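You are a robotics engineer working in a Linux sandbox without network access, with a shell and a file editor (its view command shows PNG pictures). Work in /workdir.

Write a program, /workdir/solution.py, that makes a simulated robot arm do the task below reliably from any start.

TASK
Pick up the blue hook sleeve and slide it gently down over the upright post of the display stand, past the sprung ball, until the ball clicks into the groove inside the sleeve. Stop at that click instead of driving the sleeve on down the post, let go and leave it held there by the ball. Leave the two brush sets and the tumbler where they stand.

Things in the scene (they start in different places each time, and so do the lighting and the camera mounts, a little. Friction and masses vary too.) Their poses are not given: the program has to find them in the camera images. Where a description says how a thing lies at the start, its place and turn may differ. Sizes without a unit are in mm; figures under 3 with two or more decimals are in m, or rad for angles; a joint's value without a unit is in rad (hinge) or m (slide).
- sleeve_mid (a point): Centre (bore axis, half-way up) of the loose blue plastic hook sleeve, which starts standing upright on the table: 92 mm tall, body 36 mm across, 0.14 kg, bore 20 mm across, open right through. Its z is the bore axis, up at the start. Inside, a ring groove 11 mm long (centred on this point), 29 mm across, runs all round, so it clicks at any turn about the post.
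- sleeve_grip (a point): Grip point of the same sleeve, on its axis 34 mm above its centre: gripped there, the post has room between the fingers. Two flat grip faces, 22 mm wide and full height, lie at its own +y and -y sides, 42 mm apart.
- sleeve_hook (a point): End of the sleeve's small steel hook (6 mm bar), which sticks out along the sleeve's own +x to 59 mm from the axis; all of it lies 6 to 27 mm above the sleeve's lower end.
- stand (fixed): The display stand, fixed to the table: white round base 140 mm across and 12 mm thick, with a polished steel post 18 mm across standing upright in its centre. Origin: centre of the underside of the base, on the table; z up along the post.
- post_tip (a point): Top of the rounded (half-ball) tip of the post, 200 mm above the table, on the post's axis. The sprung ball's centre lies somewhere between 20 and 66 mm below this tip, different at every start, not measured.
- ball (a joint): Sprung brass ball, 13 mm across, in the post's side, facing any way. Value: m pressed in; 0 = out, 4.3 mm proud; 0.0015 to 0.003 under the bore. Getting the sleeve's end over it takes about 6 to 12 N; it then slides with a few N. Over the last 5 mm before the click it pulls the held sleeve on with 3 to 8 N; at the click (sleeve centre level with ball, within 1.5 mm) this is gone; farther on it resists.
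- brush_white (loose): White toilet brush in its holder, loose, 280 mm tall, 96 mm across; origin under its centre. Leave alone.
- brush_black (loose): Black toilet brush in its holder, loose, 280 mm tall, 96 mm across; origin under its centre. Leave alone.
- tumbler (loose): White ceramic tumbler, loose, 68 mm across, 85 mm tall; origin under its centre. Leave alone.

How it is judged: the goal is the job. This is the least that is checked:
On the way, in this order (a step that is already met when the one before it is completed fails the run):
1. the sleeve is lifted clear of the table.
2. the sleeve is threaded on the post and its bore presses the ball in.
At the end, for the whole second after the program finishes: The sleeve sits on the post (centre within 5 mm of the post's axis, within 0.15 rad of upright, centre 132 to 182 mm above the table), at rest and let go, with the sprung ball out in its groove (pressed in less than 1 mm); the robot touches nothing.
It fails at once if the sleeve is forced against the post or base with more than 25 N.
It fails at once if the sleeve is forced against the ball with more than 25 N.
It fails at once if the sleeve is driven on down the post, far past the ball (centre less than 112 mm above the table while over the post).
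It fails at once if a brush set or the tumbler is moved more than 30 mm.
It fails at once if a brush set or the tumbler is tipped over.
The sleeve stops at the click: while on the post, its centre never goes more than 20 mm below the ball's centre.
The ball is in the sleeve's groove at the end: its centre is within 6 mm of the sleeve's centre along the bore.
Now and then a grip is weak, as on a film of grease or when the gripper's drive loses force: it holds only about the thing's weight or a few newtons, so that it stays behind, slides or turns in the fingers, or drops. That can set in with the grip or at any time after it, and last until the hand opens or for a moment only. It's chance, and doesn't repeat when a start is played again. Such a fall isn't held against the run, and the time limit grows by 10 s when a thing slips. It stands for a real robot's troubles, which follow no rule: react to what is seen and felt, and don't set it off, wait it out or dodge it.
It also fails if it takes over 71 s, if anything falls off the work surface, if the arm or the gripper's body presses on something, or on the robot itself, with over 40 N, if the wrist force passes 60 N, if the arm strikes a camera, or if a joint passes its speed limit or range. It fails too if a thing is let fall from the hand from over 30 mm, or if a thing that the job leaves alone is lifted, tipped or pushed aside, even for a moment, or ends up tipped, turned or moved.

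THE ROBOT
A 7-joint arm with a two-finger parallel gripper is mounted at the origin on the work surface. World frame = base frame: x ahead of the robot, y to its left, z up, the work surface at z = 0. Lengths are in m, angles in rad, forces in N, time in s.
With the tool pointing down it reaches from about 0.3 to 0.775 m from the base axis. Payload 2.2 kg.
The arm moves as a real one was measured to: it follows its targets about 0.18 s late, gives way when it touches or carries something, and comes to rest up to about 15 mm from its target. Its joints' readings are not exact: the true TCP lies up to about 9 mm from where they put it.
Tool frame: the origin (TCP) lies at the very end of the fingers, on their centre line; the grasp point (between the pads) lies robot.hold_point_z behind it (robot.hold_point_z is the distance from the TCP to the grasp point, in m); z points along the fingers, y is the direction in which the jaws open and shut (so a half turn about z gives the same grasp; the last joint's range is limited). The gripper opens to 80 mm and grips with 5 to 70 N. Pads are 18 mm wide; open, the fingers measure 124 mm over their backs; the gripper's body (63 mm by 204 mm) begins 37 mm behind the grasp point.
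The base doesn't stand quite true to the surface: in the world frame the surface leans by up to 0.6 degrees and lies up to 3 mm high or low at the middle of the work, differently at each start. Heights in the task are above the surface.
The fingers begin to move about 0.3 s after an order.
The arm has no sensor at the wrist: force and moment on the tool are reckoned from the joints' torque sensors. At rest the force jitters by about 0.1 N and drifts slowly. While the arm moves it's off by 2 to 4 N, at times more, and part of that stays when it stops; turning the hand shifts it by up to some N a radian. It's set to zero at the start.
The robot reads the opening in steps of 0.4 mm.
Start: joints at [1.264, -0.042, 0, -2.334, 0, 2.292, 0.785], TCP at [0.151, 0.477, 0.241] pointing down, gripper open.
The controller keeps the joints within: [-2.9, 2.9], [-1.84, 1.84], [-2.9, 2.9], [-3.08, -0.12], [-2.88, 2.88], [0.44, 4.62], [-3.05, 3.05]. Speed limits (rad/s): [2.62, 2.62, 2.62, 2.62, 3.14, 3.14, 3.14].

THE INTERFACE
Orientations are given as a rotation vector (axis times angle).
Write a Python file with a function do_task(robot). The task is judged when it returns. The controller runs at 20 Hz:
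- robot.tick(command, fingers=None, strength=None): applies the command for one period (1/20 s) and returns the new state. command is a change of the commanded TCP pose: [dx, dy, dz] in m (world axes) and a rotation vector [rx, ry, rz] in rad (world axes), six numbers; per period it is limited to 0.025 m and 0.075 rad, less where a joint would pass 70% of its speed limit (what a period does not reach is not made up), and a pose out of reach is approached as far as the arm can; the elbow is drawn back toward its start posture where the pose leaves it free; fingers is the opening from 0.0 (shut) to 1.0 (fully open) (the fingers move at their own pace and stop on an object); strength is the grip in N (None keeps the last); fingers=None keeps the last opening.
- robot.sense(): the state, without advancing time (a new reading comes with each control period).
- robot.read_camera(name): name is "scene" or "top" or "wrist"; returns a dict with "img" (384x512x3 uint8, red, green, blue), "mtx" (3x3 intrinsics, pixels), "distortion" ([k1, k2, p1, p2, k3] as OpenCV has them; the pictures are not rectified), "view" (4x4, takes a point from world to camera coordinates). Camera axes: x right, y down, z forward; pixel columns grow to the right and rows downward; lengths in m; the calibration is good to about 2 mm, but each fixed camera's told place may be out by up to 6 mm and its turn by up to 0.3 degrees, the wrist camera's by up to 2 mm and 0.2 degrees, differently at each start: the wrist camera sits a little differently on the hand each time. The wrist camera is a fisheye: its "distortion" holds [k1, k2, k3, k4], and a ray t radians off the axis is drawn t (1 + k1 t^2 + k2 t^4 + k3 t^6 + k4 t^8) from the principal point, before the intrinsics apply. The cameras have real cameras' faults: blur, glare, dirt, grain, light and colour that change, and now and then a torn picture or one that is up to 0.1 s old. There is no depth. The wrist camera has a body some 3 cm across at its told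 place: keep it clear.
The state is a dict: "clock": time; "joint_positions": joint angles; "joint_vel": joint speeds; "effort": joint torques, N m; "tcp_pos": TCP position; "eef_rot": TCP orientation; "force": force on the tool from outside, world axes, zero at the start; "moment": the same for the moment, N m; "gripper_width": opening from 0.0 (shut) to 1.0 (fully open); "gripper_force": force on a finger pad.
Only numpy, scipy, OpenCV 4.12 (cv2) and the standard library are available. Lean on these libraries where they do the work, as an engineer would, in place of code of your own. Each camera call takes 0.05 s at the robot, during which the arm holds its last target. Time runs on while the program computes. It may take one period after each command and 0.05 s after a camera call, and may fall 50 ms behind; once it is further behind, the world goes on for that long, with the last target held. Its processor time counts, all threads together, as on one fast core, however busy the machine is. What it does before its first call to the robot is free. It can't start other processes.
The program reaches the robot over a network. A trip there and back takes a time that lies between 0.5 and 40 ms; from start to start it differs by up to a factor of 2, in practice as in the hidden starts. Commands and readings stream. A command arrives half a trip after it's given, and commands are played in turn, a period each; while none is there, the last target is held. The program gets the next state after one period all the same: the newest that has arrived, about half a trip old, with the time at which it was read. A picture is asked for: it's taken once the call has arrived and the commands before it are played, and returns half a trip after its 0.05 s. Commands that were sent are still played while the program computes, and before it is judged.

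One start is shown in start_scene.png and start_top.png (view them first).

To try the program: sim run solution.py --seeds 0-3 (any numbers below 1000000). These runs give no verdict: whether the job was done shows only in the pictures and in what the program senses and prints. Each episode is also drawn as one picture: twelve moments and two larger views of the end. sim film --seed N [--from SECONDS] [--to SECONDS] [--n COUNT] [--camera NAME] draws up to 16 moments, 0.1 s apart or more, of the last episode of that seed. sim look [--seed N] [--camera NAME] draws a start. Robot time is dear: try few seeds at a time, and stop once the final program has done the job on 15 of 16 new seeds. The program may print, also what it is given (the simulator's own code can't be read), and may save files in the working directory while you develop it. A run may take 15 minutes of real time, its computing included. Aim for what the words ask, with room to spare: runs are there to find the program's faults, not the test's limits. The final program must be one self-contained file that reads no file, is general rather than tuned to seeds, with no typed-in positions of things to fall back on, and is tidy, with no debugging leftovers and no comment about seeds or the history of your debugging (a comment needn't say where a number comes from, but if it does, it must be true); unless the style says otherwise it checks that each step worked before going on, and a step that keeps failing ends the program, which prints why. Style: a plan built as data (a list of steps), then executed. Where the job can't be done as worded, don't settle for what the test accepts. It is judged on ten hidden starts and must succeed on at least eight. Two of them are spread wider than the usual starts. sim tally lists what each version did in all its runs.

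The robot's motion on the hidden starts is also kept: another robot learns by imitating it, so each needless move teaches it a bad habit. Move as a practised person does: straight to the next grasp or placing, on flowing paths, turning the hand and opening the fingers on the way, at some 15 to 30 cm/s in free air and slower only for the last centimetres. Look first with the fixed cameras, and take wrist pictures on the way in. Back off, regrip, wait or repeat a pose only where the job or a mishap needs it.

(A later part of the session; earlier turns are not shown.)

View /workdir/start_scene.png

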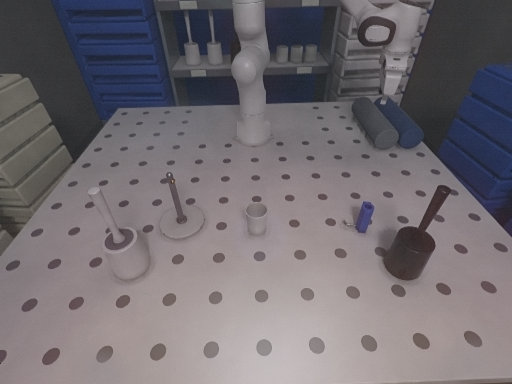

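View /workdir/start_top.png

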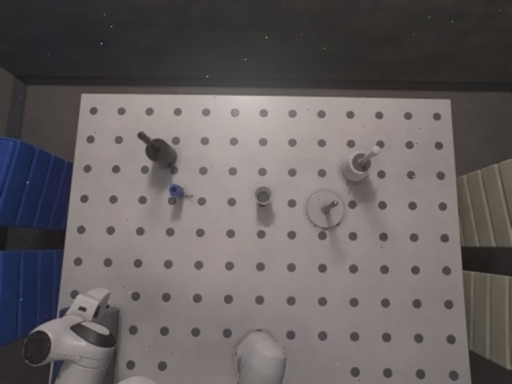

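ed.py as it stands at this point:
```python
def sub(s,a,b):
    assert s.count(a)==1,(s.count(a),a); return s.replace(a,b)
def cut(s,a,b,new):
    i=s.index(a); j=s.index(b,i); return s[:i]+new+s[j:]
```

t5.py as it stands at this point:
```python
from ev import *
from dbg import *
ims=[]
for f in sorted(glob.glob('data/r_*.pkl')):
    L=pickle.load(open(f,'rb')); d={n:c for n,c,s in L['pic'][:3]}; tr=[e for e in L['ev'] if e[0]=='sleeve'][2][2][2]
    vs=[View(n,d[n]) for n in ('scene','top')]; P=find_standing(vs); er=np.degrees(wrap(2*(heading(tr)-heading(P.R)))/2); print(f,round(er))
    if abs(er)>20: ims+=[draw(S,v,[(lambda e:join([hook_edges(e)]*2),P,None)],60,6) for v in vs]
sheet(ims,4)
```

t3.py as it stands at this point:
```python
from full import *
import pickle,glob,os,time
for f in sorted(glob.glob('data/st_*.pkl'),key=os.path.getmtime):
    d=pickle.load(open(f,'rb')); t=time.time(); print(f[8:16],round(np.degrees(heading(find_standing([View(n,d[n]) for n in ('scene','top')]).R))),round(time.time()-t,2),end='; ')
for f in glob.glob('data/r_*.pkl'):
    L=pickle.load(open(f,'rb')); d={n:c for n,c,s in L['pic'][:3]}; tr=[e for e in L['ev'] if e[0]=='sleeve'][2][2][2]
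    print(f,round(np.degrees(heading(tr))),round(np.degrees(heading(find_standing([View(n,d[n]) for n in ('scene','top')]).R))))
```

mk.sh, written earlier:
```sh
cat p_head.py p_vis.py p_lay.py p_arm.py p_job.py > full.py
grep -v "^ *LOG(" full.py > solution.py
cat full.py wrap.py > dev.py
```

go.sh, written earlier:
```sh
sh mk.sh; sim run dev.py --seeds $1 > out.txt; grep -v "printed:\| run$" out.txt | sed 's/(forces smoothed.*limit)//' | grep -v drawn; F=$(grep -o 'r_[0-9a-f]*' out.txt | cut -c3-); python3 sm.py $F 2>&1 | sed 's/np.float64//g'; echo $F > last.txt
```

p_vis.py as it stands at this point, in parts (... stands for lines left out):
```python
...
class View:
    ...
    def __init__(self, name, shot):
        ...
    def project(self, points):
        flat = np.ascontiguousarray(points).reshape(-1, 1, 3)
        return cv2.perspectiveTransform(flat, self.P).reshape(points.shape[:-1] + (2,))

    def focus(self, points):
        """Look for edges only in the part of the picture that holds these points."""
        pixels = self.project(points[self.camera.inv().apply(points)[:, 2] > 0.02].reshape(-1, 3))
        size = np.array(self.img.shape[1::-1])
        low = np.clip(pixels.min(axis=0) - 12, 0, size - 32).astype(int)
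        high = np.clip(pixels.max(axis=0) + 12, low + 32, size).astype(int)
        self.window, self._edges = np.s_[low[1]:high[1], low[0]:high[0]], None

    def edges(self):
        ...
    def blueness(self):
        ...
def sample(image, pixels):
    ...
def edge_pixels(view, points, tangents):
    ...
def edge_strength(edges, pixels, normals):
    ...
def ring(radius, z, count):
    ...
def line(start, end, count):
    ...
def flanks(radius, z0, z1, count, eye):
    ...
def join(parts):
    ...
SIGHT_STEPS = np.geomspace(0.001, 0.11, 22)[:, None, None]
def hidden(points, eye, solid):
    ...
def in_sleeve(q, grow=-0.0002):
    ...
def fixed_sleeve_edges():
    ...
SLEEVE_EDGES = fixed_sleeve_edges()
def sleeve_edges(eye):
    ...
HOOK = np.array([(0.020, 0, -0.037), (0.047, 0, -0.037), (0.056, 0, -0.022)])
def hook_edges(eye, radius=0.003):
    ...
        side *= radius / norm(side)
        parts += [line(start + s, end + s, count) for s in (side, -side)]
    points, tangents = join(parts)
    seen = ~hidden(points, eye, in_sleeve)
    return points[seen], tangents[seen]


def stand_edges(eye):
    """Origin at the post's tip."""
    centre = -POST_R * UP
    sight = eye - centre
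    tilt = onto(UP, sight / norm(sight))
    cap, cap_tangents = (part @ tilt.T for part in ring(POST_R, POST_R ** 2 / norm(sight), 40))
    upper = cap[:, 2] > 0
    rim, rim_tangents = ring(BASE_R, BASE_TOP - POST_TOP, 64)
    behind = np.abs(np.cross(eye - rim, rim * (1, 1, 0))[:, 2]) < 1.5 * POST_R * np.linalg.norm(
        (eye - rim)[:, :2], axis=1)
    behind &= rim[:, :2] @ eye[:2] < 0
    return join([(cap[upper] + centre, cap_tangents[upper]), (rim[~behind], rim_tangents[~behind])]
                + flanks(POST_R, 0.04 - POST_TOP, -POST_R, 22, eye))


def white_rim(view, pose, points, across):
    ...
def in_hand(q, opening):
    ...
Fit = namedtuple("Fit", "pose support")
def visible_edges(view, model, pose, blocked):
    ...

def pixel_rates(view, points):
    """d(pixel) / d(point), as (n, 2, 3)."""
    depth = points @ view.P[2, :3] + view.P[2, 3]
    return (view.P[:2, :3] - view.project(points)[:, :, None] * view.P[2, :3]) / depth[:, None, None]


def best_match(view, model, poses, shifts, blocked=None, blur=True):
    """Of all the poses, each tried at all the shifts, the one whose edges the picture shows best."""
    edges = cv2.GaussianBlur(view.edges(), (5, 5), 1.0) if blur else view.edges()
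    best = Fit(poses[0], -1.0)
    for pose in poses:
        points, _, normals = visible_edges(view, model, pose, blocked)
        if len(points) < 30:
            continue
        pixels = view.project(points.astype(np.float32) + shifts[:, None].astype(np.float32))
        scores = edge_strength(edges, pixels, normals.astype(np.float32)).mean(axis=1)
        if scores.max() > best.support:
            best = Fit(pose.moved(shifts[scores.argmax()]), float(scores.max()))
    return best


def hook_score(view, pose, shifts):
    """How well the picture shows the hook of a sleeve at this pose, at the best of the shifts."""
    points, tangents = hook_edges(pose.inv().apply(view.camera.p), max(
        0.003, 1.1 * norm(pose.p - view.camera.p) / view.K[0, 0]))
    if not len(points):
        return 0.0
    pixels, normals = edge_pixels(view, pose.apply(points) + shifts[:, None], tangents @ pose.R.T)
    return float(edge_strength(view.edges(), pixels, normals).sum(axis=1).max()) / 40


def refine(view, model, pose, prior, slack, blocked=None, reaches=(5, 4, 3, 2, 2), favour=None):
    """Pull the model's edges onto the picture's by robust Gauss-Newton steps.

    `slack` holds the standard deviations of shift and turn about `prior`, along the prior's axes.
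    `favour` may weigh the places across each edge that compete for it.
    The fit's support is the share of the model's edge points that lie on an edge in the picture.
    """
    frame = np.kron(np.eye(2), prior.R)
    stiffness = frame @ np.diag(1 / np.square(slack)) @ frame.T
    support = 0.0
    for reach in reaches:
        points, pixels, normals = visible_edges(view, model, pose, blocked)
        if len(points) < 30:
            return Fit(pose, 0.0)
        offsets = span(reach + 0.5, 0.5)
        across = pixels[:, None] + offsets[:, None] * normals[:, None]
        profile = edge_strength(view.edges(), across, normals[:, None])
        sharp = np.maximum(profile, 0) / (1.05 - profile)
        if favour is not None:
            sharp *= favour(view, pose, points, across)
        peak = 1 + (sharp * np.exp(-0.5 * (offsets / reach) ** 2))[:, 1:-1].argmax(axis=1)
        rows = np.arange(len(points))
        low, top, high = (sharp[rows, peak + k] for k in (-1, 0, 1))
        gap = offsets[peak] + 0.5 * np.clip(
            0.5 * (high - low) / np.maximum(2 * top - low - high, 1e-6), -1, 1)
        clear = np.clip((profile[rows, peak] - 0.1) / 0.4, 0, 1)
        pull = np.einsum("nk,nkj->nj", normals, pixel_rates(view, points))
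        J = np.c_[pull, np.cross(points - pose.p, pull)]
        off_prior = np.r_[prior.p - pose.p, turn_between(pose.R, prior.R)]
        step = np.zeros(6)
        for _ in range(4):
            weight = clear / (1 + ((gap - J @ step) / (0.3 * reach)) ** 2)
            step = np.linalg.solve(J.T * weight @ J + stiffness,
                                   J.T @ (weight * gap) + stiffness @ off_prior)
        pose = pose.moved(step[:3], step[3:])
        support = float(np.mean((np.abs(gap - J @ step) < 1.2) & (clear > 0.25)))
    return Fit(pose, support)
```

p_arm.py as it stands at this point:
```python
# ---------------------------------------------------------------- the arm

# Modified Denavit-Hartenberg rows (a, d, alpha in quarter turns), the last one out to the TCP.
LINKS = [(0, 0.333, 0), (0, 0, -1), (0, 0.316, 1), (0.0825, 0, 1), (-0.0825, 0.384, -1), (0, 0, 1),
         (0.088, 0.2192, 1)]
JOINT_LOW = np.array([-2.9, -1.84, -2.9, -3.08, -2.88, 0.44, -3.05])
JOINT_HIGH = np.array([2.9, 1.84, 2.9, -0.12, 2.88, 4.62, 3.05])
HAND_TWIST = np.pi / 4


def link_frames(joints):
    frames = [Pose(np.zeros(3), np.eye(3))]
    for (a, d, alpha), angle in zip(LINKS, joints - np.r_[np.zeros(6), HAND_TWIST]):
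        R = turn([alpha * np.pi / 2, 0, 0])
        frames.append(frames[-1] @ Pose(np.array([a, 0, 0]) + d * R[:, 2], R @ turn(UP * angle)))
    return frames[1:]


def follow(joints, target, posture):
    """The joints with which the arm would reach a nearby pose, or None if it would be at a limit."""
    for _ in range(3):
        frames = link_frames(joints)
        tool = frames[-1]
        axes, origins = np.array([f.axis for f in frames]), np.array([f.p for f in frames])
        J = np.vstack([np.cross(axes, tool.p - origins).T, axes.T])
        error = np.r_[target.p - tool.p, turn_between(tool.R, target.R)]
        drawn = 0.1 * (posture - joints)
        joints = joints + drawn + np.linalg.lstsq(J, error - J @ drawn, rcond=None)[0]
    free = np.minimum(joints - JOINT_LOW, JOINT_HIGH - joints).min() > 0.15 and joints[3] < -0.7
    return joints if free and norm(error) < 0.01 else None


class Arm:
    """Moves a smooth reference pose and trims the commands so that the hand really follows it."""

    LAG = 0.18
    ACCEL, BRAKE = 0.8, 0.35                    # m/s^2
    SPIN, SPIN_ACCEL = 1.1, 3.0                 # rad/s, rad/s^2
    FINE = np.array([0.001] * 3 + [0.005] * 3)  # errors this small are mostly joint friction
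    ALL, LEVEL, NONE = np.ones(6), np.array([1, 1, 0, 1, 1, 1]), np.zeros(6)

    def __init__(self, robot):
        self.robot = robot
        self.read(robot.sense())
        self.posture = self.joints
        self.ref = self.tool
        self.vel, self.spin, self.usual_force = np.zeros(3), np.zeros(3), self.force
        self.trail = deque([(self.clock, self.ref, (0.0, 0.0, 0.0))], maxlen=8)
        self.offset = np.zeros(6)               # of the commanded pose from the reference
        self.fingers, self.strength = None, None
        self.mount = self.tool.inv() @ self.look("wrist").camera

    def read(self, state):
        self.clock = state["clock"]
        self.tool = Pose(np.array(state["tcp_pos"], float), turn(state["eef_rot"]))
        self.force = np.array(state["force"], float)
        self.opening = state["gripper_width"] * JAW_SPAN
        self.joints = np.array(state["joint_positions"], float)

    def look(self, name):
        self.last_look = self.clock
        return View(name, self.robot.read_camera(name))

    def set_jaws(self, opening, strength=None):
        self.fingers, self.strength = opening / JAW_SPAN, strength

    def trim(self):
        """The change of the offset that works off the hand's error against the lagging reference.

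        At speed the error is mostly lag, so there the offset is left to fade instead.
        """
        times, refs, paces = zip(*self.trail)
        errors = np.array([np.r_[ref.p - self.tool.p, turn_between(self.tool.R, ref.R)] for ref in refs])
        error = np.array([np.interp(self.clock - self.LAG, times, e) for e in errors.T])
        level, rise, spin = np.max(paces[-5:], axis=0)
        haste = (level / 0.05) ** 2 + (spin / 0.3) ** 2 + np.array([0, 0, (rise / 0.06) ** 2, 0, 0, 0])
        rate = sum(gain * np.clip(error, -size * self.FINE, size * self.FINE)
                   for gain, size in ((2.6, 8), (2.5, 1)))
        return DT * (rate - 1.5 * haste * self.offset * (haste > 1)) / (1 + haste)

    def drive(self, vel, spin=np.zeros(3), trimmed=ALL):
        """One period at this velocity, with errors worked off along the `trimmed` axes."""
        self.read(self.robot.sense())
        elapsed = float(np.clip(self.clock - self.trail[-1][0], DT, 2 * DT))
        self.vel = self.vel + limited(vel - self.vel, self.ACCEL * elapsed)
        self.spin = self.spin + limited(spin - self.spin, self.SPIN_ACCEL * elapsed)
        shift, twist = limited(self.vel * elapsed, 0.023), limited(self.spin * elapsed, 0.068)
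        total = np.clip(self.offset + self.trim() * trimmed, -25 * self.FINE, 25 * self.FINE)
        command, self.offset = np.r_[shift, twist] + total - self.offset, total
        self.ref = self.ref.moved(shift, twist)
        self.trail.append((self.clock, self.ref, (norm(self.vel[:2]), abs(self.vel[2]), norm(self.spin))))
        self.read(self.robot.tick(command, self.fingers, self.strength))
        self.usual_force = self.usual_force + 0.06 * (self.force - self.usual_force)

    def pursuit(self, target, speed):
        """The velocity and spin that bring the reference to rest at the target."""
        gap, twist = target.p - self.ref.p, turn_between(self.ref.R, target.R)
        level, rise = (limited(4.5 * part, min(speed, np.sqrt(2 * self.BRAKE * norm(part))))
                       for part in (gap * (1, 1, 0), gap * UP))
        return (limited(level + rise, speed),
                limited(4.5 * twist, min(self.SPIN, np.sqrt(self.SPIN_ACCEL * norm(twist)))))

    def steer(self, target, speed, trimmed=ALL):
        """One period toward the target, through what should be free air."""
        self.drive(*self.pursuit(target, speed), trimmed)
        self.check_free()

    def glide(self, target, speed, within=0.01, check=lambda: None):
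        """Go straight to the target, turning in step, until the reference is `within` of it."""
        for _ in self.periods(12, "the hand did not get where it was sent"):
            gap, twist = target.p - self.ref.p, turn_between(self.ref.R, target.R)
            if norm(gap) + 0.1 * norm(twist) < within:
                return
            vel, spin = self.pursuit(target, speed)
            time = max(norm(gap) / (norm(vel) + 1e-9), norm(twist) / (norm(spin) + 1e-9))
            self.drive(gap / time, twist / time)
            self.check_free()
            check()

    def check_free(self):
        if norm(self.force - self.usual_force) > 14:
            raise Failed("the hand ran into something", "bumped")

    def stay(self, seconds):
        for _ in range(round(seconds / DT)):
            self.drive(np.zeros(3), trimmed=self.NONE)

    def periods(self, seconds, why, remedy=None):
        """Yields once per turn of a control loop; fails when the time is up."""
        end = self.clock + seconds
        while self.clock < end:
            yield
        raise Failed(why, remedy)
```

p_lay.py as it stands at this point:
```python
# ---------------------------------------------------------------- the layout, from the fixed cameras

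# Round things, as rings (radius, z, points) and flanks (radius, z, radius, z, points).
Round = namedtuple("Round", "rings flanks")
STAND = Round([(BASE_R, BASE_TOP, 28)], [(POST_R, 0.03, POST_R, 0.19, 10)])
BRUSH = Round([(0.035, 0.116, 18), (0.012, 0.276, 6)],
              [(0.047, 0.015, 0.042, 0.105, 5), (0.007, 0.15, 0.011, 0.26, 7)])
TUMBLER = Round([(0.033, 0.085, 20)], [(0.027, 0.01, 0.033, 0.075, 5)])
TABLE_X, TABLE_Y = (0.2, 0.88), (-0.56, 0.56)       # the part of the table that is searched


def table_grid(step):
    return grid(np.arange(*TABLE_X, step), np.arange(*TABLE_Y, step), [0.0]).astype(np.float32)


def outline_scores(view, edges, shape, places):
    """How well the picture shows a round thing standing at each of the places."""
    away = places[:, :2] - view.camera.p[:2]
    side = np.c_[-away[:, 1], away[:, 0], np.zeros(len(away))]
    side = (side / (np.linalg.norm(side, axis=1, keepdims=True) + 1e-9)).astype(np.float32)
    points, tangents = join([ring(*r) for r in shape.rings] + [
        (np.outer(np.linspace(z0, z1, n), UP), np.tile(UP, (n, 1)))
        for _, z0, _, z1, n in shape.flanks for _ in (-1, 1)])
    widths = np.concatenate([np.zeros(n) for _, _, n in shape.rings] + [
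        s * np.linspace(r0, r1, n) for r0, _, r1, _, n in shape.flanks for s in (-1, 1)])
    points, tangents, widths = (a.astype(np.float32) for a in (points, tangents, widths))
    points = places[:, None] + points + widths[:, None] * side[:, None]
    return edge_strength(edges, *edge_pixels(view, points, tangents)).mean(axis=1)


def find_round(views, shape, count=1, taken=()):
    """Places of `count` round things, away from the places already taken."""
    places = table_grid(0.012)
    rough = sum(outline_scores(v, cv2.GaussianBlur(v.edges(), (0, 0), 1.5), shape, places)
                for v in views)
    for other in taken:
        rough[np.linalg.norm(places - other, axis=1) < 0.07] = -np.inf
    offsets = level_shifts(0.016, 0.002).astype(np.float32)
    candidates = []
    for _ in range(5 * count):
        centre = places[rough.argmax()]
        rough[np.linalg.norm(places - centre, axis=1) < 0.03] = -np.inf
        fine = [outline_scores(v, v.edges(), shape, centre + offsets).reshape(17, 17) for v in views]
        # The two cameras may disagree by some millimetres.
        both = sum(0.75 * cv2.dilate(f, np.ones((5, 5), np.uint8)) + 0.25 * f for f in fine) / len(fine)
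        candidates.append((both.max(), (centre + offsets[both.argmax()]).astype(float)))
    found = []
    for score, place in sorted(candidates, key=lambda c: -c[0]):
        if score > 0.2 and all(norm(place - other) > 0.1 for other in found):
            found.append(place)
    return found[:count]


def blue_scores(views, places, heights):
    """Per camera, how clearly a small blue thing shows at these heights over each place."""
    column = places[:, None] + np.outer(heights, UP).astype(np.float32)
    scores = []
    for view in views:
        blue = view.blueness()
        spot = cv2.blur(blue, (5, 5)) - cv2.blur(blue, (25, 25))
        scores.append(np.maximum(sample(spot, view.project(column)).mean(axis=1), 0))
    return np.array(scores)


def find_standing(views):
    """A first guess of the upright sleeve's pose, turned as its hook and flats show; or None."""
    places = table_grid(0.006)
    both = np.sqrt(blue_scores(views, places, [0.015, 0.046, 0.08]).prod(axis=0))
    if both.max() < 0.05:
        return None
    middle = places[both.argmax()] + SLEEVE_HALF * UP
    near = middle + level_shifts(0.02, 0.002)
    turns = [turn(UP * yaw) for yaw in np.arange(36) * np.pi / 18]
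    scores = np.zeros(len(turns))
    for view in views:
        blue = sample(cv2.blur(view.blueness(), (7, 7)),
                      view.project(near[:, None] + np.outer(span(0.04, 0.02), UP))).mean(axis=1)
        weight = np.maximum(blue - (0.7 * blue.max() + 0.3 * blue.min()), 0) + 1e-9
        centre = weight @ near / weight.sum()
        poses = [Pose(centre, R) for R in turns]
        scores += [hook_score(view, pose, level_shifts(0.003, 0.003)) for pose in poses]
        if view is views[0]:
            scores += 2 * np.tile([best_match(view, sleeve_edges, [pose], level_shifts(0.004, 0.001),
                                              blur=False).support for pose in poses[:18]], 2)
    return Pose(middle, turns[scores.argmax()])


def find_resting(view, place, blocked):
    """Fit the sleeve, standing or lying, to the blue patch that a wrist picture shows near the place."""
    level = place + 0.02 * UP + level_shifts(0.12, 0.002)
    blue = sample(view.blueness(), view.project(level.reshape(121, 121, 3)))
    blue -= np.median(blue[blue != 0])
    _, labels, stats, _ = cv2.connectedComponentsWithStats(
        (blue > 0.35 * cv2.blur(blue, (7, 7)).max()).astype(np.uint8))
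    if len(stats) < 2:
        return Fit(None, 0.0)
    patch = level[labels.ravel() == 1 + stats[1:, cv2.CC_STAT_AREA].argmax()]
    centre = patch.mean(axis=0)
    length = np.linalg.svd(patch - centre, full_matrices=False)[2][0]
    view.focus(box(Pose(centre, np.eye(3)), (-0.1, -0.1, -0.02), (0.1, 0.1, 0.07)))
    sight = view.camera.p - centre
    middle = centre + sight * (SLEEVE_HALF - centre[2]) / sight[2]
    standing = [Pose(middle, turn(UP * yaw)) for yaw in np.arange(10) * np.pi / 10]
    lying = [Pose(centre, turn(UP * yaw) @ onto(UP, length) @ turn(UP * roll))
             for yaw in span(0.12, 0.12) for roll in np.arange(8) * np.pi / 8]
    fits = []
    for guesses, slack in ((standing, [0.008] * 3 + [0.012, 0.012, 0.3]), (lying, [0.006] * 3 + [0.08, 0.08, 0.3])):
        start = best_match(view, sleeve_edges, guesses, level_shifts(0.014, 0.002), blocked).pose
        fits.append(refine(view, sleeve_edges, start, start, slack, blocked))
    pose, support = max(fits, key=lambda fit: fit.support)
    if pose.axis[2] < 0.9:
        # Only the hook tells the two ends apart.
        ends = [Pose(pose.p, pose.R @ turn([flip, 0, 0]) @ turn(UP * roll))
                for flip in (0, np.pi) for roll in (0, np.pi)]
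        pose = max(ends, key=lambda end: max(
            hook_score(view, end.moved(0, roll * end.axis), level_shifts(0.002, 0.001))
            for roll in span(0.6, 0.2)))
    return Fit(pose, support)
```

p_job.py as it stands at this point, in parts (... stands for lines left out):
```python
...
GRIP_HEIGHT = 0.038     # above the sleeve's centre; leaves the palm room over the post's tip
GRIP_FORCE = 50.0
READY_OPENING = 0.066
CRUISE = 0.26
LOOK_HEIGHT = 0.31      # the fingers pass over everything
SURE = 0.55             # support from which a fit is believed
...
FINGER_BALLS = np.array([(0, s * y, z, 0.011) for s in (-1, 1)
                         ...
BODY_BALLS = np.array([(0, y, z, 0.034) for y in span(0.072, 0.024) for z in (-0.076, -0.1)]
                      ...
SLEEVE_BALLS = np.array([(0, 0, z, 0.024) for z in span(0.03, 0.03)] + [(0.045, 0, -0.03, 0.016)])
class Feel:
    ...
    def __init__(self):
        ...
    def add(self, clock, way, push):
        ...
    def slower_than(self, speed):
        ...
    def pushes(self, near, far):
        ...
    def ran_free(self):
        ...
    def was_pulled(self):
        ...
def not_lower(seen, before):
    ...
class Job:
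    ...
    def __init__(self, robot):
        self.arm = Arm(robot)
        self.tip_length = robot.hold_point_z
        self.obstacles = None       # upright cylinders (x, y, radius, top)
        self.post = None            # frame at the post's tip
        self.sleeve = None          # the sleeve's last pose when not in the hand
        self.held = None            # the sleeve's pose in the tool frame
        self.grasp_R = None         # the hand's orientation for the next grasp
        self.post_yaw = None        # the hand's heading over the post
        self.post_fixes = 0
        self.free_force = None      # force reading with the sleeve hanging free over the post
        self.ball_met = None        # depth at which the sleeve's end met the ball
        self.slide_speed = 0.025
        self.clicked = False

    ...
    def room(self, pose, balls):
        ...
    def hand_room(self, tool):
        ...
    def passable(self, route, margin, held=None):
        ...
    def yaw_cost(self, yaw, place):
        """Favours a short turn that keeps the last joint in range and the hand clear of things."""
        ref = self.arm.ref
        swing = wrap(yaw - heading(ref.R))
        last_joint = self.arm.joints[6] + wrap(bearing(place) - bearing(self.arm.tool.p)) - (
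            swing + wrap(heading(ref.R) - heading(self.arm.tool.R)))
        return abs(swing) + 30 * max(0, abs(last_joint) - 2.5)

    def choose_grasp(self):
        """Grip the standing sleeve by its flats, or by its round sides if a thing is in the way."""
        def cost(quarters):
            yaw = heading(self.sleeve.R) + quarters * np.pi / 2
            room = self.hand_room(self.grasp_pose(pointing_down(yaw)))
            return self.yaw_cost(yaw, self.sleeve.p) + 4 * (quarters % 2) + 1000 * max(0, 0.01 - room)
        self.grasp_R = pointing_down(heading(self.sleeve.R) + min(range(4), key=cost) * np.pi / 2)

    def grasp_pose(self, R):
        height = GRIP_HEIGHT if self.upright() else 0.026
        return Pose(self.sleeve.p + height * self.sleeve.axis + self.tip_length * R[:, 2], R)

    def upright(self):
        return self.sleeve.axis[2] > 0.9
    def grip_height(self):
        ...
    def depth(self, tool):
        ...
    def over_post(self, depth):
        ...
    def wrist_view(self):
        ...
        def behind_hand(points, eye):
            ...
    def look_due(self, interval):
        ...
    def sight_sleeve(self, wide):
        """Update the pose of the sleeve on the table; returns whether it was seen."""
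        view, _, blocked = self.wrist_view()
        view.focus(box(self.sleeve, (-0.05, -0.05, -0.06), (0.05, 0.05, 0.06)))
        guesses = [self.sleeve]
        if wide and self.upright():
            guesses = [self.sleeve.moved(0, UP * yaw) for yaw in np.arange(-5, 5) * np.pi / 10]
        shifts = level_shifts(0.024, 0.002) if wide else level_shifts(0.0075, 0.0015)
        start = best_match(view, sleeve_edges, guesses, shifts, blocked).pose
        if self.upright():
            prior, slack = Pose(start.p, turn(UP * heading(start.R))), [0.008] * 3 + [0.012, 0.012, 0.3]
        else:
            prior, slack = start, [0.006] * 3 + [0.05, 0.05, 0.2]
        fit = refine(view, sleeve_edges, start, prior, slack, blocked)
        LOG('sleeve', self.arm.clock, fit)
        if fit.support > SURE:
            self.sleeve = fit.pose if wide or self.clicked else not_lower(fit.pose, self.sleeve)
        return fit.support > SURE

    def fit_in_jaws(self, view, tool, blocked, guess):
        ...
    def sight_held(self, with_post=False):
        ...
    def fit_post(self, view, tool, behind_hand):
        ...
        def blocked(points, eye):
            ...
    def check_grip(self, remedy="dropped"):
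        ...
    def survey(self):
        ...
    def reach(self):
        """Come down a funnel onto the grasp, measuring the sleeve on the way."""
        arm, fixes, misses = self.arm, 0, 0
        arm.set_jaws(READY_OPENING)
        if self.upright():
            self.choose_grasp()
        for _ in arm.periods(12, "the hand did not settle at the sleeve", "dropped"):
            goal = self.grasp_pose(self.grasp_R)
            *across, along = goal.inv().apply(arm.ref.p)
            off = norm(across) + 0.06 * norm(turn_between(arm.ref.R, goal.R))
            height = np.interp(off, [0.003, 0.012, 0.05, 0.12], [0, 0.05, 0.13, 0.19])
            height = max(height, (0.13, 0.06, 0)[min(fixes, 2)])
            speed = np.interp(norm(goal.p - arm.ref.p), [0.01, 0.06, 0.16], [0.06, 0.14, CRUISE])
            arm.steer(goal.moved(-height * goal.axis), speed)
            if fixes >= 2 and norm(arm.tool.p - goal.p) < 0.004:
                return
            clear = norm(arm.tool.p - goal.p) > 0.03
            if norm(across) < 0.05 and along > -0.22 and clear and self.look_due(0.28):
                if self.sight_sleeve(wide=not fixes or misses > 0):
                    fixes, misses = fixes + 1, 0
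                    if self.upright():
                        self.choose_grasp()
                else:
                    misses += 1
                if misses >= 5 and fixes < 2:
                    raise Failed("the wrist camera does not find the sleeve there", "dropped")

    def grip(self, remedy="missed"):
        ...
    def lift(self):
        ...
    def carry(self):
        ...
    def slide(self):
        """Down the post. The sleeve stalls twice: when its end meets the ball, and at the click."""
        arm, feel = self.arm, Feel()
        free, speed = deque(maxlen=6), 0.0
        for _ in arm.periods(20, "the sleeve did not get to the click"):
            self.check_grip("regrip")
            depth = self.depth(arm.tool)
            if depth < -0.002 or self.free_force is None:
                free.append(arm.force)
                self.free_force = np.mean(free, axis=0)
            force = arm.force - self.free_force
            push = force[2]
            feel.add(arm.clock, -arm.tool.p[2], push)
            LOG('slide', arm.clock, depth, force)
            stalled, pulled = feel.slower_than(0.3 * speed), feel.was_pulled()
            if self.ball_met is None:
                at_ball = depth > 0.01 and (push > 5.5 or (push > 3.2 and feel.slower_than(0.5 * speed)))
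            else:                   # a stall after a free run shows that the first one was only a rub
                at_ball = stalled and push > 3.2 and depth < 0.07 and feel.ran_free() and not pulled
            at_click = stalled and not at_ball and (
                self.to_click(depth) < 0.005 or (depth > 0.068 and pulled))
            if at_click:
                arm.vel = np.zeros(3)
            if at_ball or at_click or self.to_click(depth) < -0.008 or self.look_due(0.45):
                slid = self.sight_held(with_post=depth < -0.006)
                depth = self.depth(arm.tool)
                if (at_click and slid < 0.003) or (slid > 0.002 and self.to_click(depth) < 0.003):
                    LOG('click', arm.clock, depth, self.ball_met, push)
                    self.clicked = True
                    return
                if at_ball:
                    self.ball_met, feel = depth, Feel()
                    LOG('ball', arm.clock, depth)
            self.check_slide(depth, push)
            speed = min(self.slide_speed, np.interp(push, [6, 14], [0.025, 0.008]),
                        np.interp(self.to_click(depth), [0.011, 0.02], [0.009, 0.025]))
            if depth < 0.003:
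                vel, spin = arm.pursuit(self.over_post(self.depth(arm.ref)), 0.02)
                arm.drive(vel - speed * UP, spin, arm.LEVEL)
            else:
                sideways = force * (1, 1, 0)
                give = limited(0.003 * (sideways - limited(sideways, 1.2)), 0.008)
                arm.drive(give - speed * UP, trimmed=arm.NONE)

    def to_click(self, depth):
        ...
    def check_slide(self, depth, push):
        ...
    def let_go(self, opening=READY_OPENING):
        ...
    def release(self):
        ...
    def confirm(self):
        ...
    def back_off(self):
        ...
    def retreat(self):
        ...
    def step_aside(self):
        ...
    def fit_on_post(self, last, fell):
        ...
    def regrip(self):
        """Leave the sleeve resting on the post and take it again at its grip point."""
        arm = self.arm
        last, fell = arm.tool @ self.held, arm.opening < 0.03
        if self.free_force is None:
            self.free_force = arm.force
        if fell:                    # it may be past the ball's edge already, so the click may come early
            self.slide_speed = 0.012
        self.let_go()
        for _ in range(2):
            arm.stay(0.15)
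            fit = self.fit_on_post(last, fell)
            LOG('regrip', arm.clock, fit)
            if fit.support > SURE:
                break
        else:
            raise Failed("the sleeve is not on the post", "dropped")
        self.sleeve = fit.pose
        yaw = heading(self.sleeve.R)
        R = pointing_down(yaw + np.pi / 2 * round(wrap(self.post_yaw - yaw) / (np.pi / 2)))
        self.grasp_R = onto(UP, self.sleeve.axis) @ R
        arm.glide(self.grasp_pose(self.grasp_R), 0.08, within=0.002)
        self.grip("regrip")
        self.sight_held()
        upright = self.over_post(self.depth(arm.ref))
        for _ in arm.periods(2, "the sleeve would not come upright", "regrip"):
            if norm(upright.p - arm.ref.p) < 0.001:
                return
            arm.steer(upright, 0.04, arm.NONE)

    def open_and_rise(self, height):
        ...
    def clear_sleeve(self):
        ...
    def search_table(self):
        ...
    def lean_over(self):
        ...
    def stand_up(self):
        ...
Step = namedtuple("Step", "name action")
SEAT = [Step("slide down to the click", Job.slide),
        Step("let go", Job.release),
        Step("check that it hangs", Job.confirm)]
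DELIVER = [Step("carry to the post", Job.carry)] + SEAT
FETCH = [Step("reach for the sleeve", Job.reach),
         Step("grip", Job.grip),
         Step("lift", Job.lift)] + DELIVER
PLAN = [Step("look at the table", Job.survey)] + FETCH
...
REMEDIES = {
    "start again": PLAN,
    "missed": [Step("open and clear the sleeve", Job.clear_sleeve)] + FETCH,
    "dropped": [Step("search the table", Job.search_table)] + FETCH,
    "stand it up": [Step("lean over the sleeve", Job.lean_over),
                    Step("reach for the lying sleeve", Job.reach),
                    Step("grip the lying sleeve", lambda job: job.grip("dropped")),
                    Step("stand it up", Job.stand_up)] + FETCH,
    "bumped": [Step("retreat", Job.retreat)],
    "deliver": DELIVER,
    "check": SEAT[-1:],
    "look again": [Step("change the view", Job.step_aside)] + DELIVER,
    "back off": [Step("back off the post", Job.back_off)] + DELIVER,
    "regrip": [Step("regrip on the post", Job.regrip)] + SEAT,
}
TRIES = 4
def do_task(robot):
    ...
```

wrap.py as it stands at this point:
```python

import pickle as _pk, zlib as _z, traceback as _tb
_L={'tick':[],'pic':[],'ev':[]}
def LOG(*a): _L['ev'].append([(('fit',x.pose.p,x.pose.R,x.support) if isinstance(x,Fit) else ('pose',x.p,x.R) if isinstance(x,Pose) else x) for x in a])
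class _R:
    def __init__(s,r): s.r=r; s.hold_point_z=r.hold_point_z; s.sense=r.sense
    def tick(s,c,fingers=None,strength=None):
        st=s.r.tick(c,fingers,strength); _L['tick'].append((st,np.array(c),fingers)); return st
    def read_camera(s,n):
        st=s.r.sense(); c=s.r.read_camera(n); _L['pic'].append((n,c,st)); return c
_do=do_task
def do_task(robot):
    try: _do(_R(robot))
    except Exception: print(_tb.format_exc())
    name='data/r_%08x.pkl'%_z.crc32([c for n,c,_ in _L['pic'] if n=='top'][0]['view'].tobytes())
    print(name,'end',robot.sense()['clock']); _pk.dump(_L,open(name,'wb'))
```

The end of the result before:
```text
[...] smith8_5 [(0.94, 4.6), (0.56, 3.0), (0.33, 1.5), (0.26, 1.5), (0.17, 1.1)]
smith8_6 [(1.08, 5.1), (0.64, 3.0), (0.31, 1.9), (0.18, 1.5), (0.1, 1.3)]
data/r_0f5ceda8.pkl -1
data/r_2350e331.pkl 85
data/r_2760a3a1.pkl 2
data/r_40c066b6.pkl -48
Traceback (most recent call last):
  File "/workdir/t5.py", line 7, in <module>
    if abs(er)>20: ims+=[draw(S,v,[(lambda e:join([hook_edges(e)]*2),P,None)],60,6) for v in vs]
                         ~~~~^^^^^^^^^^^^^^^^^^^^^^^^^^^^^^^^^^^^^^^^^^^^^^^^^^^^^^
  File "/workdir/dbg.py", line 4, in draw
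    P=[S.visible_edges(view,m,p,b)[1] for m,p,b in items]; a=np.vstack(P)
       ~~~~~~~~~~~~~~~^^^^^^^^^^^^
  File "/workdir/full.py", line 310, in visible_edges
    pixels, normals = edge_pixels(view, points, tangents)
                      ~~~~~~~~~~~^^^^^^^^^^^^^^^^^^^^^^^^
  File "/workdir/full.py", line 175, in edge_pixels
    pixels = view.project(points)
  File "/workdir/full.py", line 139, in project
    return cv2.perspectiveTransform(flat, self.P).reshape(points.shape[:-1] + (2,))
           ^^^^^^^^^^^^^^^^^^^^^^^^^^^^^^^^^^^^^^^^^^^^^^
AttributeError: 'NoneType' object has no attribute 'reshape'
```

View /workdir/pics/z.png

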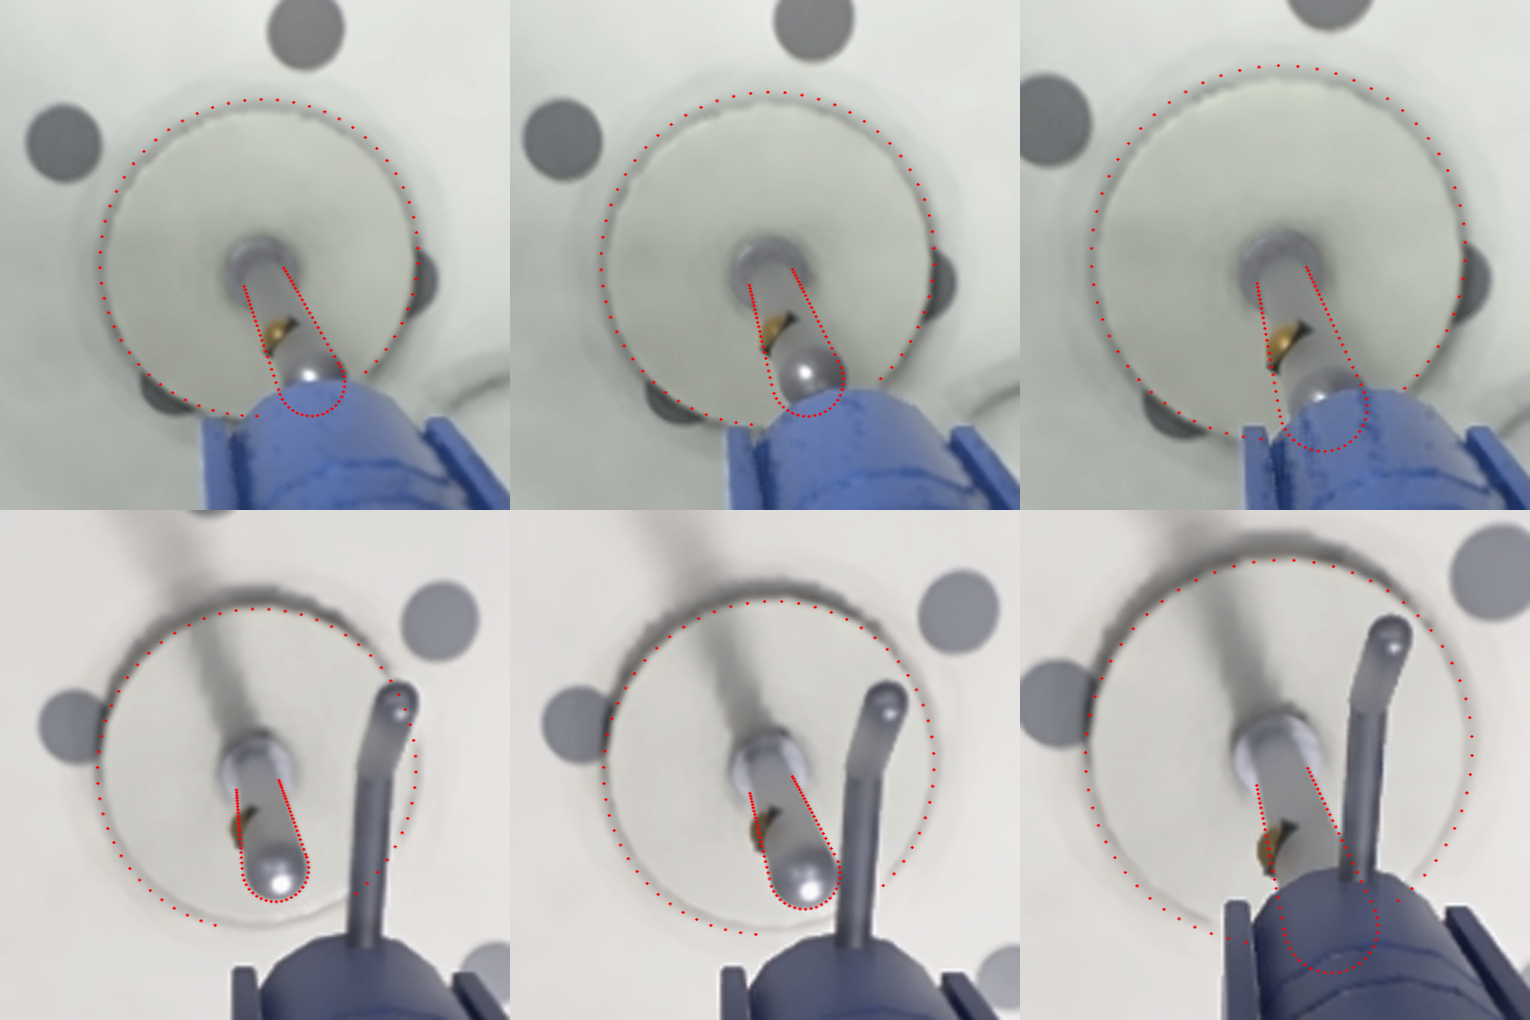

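```bash
cd /workdir; python3 - <<'E'
from ed import *
s=open('p_vis.py').read()
s=sub(s,"        flat = np.ascont","        if not points.size:\n            return points[..., :2]\n        flat = np.ascont")
s=sub(s,"pixels.min(axis=0) - 12","pixels.min(axis=0, initial=1e4) - 12"); s=sub(s,"pixels.max(axis=0) + 12","pixels.max(axis=0, initial=-1e4) + 12")
s=sub(s,"points[self.camera.inv().apply(points)[:, 2] > 0.02].reshape(-1, 3)","points[self.camera.inv().apply(points)[:, 2] > 0.02]")
open('p_vis.py','w').write(s)
s=open('p_arm.py').read()
s=cut(s,"        rate = sum(","        return DT","""        under_way = self.offsets[-1] - self.offsets[0]
        rate = 7 * (np.clip(error, -self.MAX_OFFSET / 3, self.MAX_OFFSET / 3) - under_way)
""")
s=sub(s,"haste * self.offset *","haste * self.offsets[-1] *")
s=sub(s,"        At speed the error","        Changes that have not taken effect yet are allowed for (a Smith predictor).\n        At speed the error")
s=cut(s,"    FINE =","    ALL,","    MAX_OFFSET = np.array([0.025] * 3 + [0.09] * 3)\n")
s=cut(s,"        self.offset = np.zeros","        self.fingers, self.strength = None","        self.offsets = deque([np.zeros(6)], maxlen=6)       # of the commands from the reference\n")
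s=cut(s,"        total = np.clip","        self.ref = self.ref.moved(shift","""        offset = np.clip(self.offsets[-1] + self.trim() * trimmed, -self.MAX_OFFSET, self.MAX_OFFSET)
        command = np.r_[shift, twist] + offset - self.offsets[-1]
        self.offsets.append(offset)
""")
open('p_arm.py','w').write(s)
E
sh mk.sh; python3 t5.py
```

View /workdir/pics/z.png

```text
data/r_0f5ceda8.pkl -1
data/r_2350e331.pkl 85
data/r_2760a3a1.pkl 2
data/r_40c066b6.pkl -48
data/r_4c4f4e89.pkl 4
data/r_59f50d63.pkl -3
data/r_5e858f2a.pkl 0
data/r_610ec3c0.pkl -5
data/r_732176de.pkl 30
data/r_8dcb4aa3.pkl 2
data/r_96c241e0.pkl 2
data/r_d51c450b.pkl -6
data/r_f3b27871.pkl -3
```

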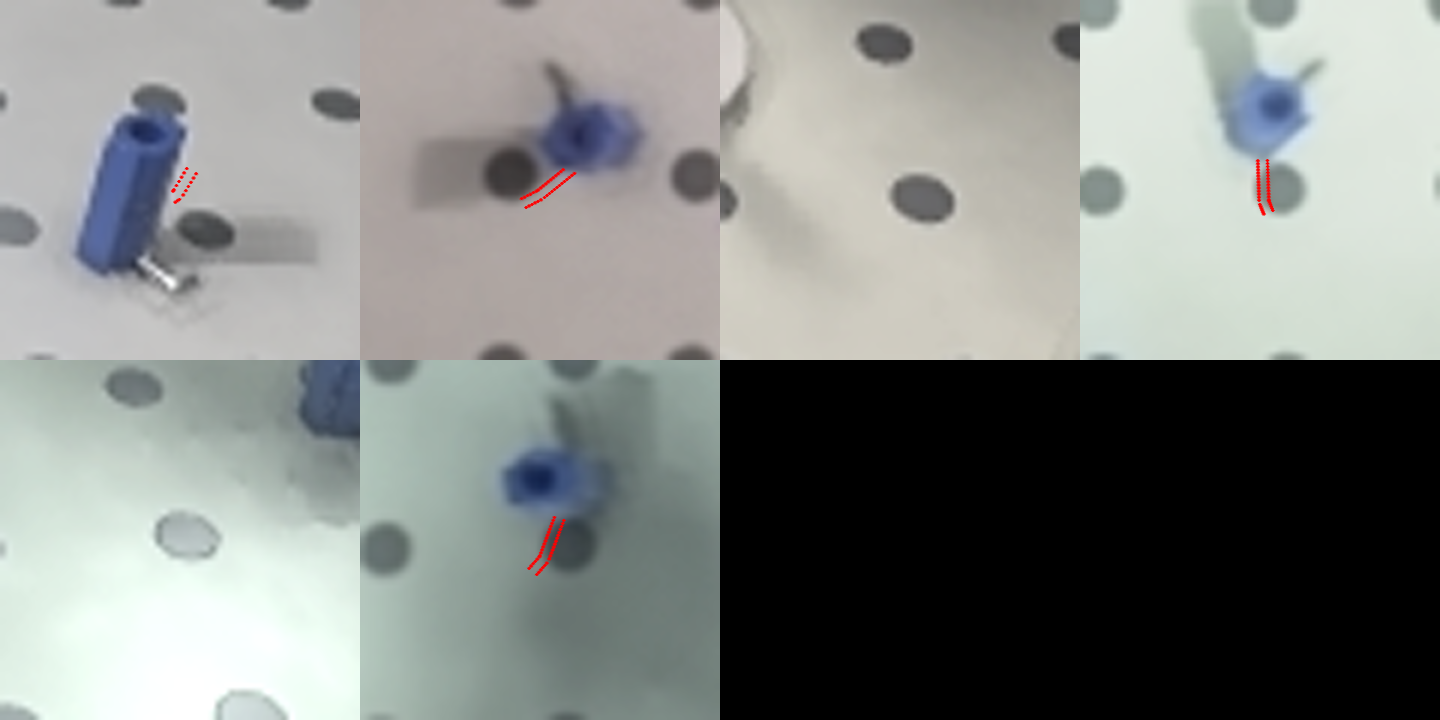

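```bash
cd /workdir; python3 - <<'E'
from ed import *
s=open('p_vis.py').read()
s=cut(s,"HOOK = np","def stand_edges",'''HOOK = join([line((0.024, 0, -0.037), (0.047, 0, -0.037), 12),
             line((0.047, 0, -0.037), (0.056, 0, -0.022), 6)])[0]      # along the middle of the bar


''')
s=cut(s,"def hook_score","def refine",'''def hook_scores(view, poses, shifts):
    """For each pose of the sleeve, how clearly a thin bar shows where its hook would be."""
    width = 0.006 * view.K[0, 0] / norm(poses[0].p - view.camera.p)
    kernel = np.ones((2 * int(width / 2) + 5,) * 2, np.uint8)
    grey = cv2.log(cv2.cvtColor(view.img, cv2.COLOR_RGB2GRAY).astype(np.float32) + 12)
    grey = cv2.GaussianBlur(grey, (3, 3), 0.7)
    ridge = np.minimum(cv2.morphologyEx(grey, cv2.MORPH_BLACKHAT, kernel), 0.3)
    scores = []
    for pose in poses:
        seen = ~hidden(HOOK, pose.inv().apply(view.camera.p), lambda q: in_sleeve(q, 0.003))
        scores.append((sample(ridge, view.project(pose.apply(HOOK) + shifts[:, None])) * seen)
                      .mean(axis=1).max())
    return np.array(scores)


''')
s=s.replace("blocked=None, blur=True","blocked=None").replace(" if blur else view.edges()","")
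open('p_vis.py','w').write(s)
s=open('p_lay.py').read()
s=cut(s,"        poses = [Pose(centre, R) for R in turns]","    return Pose(middle, turns","        scores += hook_scores(view, [Pose(centre, R) for R in turns], level_shifts(0.003, 0.0015))\n")
s=s.replace("turned as its hook and flats show","turned as its hook shows")
s=cut(s,"        ends = [Pose","    return Fit(pose, support)","""        ends = [Pose(pose.p, pose.R @ turn([flip, 0, 0]) @ turn(UP * roll))
                for flip in (0, np.pi) for roll in np.arange(32) * np.pi / 16]
        ends = [end for end in ends if end.R[2, 0] > -0.5]
        best = ends[hook_scores(view, ends, level_shifts(0.002, 0.001)).argmax()]
        if best.axis @ pose.axis < 0:
            pose = Pose(pose.p, pose.R @ turn([np.pi, 0, 0]))
""")
open('p_lay.py','w').write(s)
E
sh mk.sh; sed -i '/abs(er)>20/d;/^sheet/d' t5.py; python3 t5.py; python3 t3.py | head -1
```

```text
data/r_0f5ceda8.pkl -11
data/r_2350e331.pkl 5
data/r_2760a3a1.pkl -8
data/r_40c066b6.pkl -8
data/r_4c4f4e89.pkl 4
data/r_59f50d63.pkl -3
data/r_5e858f2a.pkl 0
data/r_610ec3c0.pkl -5
data/r_732176de.pkl 10
data/r_8dcb4aa3.pkl 12
data/r_96c241e0.pkl 2
data/r_d51c450b.pkl -6
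data/r_f3b27871.pkl -3
732176de 0 0.09; 8dcb4aa3 -30 0.07; 610ec3c0 40 0.07; 0f5ceda8 -170 0.08; d51c450b -20 0.08; 96c241e0 -50 0.07; 2760a3a1 -70 0.06; 4c4f4e89 -70 0.08; 59f50d63 30 0.08; f3b27871 140 0.06; 5e858f2a 70 0.08; 40c066b6 -40 0.08; data/r_2760a3a1.pkl -78 -70
```

```bash
cd /workdir; python3 - <<'E'
from ed import *
s=open('p_job.py').read()
s=sub(s,"abs(last_joint) - 2.5)","abs(last_joint) - 2.35)")
s=sub(s,"""                    if self.upright():
                        self.choose_grasp()
                else:""","""                    if self.upright():
                        self.square_grasp()
                else:""")
s=sub(s,"    def grasp_pose(self, R):",'''        self.grasp_turn = heading(self.grasp_R) - heading(self.sleeve.R)

    def square_grasp(self):
        """Keep to the chosen sides of the sleeve, unless its turn was badly misjudged."""
        change = wrap(2 * (heading(self.sleeve.R) + self.grasp_turn - heading(self.grasp_R))) / 2
        if abs(change) < 0.4:
            self.grasp_R = pointing_down(heading(self.grasp_R) + change)
        else:
            self.choose_grasp()

    def grasp_pose(self, R):''').replace("np.pi / 2)\n\n        self.grasp_turn","np.pi / 2)\n        self.grasp_turn")
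s=sub(s,"        self.post_yaw = None ","        self.grasp_turn = 0.0       # its heading less the sleeve's\n        self.post_yaw = None ")
s=sub(s,"""                vel, spin = arm.pursuit(self.over_post(self.depth(arm.ref)), 0.02)
""","""                astray = norm((self.over_post(depth).inv() @ arm.tool).apply(self.held.p)[:2] - self.held.p[:2])
                speed *= np.interp(astray, [0.002, 0.005], [1, 0.4])
                vel, spin = arm.pursuit(self.over_post(self.depth(arm.ref)), 0.02)
""").replace("astray = norm((self.over_post(depth).inv() @ arm.tool).apply(self.held.p)[:2] - self.held.p[:2])","astray = norm(((arm.tool @ self.held).apply(-SLEEVE_HALF * UP) - self.post.p)[:2])")
open('p_job.py','w').write(s)
s=open('wrap.py').read()
s=sub(s,"        st=s.r.tick(c,","""        fingers=s.fault(fingers)
        st=s.r.tick(c,""")
s=sub(s,"    def read_camera","""    since=None; over=False
    def fault(s,fingers):
        import json
        if not hasattr(s,'spec'): s.spec=json.load(open('faults.json')).get('%08x'%_z.crc32([c for n,c,_ in _L['pic'] if n=='top'][0]['view'].tobytes()))
        if not s.spec or s.over: return fingers
        kind,what,val=s.spec; t=s.r.sense()['clock']; E=_L['ev']
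        if s.since is None:
            g=[e for e in E if e[0]=='grasp']; sl=[e for e in E[-4:] if e[0]=='slide']
            if (what=='t' and g and t>g[0][1]+val) or (sl and ((what=='depth' and sl[-1][2]>val) or (what=='push' and sl[-1][3][2]>val))): s.since=t; print('FAULT',s.spec,t)
            return fingers
        if (kind=='drop' and t>s.since+.3) or fingers: s.over=True; return fingers
        return .6 if kind=='drop' else .535
    def read_camera""")
open('wrap.py','w').write(s)
E
echo '{"732176de":["drop","t",1.3],"610ec3c0":["slip","push",2.0],"2760a3a1":["slip","push",2.0],"96c241e0":["drop","depth",-0.012],"4c4f4e89":["drop","t",0.5]}' > faults.json; sh go.sh 1,2,5,6,7; grep drawn out.txt
```

```text
seed 1: ran (33.4 s, 0.17 s of it while the program computed)
  peaks : {'wrist_N': 6.0, 'joint_speed': 0.68}
    FAULT ['drop', 't', 1.3] 4.8333
    5.7 s, 'carry to the post': the sleeve slipped out of the fingers.
    Done: the sleeve hangs on the ball, its centre 38 mm below the post's tip.
    data/r_732176de.pkl end 32.1
seed 2: ran (20.16 s, 0.06 s of it while the program computed)
  peaks : {'wrist_N': 7.33, 'joint_speed': 0.25}
    FAULT ['slip', 'push', 2.0] 11.2667
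    11.8 s, 'slide down to the click': the sleeve slid up in the fingers.
    Done: the sleeve hangs on the ball, its centre 57 mm below the post's tip.
    data/r_610ec3c0.pkl end 18.8583
seed 5: ran (20.67 s, 0.29 s of it while the program computed)
  peaks : {'wrist_N': 6.39, 'joint_speed': 0.51}
    FAULT ['drop', 'depth', -0.012] 8.9417
    9.8 s, 'slide down to the click': the sleeve slipped out of the fingers.
    Done: the sleeve hangs on the ball, its centre 54 mm below the post's tip.
    data/r_96c241e0.pkl end 19.3667
seed 6: ran (30.55 s, 0.08 s of it while the program computed)
  peaks : {'wrist_N': 17.89, 'joint_speed': 0.46}
    FAULT ['slip', 'push', 2.0] 10.4917
    11.7 s, 'slide down to the click': the sleeve slid up in the fingers.
    16.5 s, 'slide down to the click': the sleeve is stuck on the post.
    17.2 s, 'back off the post': the hand ran into something.
    22.7 s, 'slide down to the click': the sleeve is stuck on the post.
    23.3 s, 'back off the post': the hand ran into something.
    29.2 s, 'slide down to the click': the sleeve is stuck on the post.
    Stopping: the job could not be finished.
    data/r_2760a3a1.pkl end 29.25
seed 7: ran (22.78 s, 0.06 s of it while the program computed)
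  peaks : {'wrist_N': 8.11, 'joint_speed': 0.49}
    FAULT ['drop', 't', 0.5] 4.6833
    5.6 s, 'carry to the post': the sleeve slipped out of the fingers.
    Done: the sleeve hangs on the ball, its centre 52 mm below the post's tip.
    data/r_4c4f4e89.pkl end 21.4833
732176de t grasp 3.5 slide 25.6 | held [-2.4 -0.3 31.3] z 2.3..31.5 | minsup 0.69 0.17 0.74 | pre 0.8 max 7.4 ball [(34.3)] travel/push [(52.5, 2.7)]
610ec3c0 t grasp 4.9 slide 8.4 | held [-1.5  1.2 27.3] z 15.6..37.2 | minsup 0.75 0.61 0.87 | pre 1.0 max 7.6 ball [(50.6)] travel/push [(51.9, 3.2)]
96c241e0 t grasp 4.7 slide 8.6 | held [-1.   1.7 29.2] z 15.1..30.1 | minsup 0.69 0.40 0.86 | pre 1.6 max 4.8 ball [(48.5)] travel/push [(50.5, 0.5)]
2760a3a1 t grasp 5.2 slide 9.0 | held [ 0.6  1.5 20.1] z -4.1..30.3 | minsup 0.74 0.33 0.77 | pre 6.4 max 17.1 ball [(19.1), (16.2), (15.0)] travel/push []
4c4f4e89 t grasp 4.1 slide 14.6 | held [ 0.5  0.5 28.9] z 18.2..29.8 | minsup 0.47 0.18 0.87 | pre 1.2 max 9.0 ball [(45.8)] travel/push [(51.6, 1.8)]
seed 1 drawn, picture: /workdir/pics/film_35_1.png
seed 2 drawn, picture: /workdir/pics/film_35_2.png
seed 5 drawn, picture: /workdir/pics/film_35_5.png
seed 6 drawn, picture: /workdir/pics/film_35_6.png
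seed 7 drawn, picture: /workdir/pics/film_35_7.png
```

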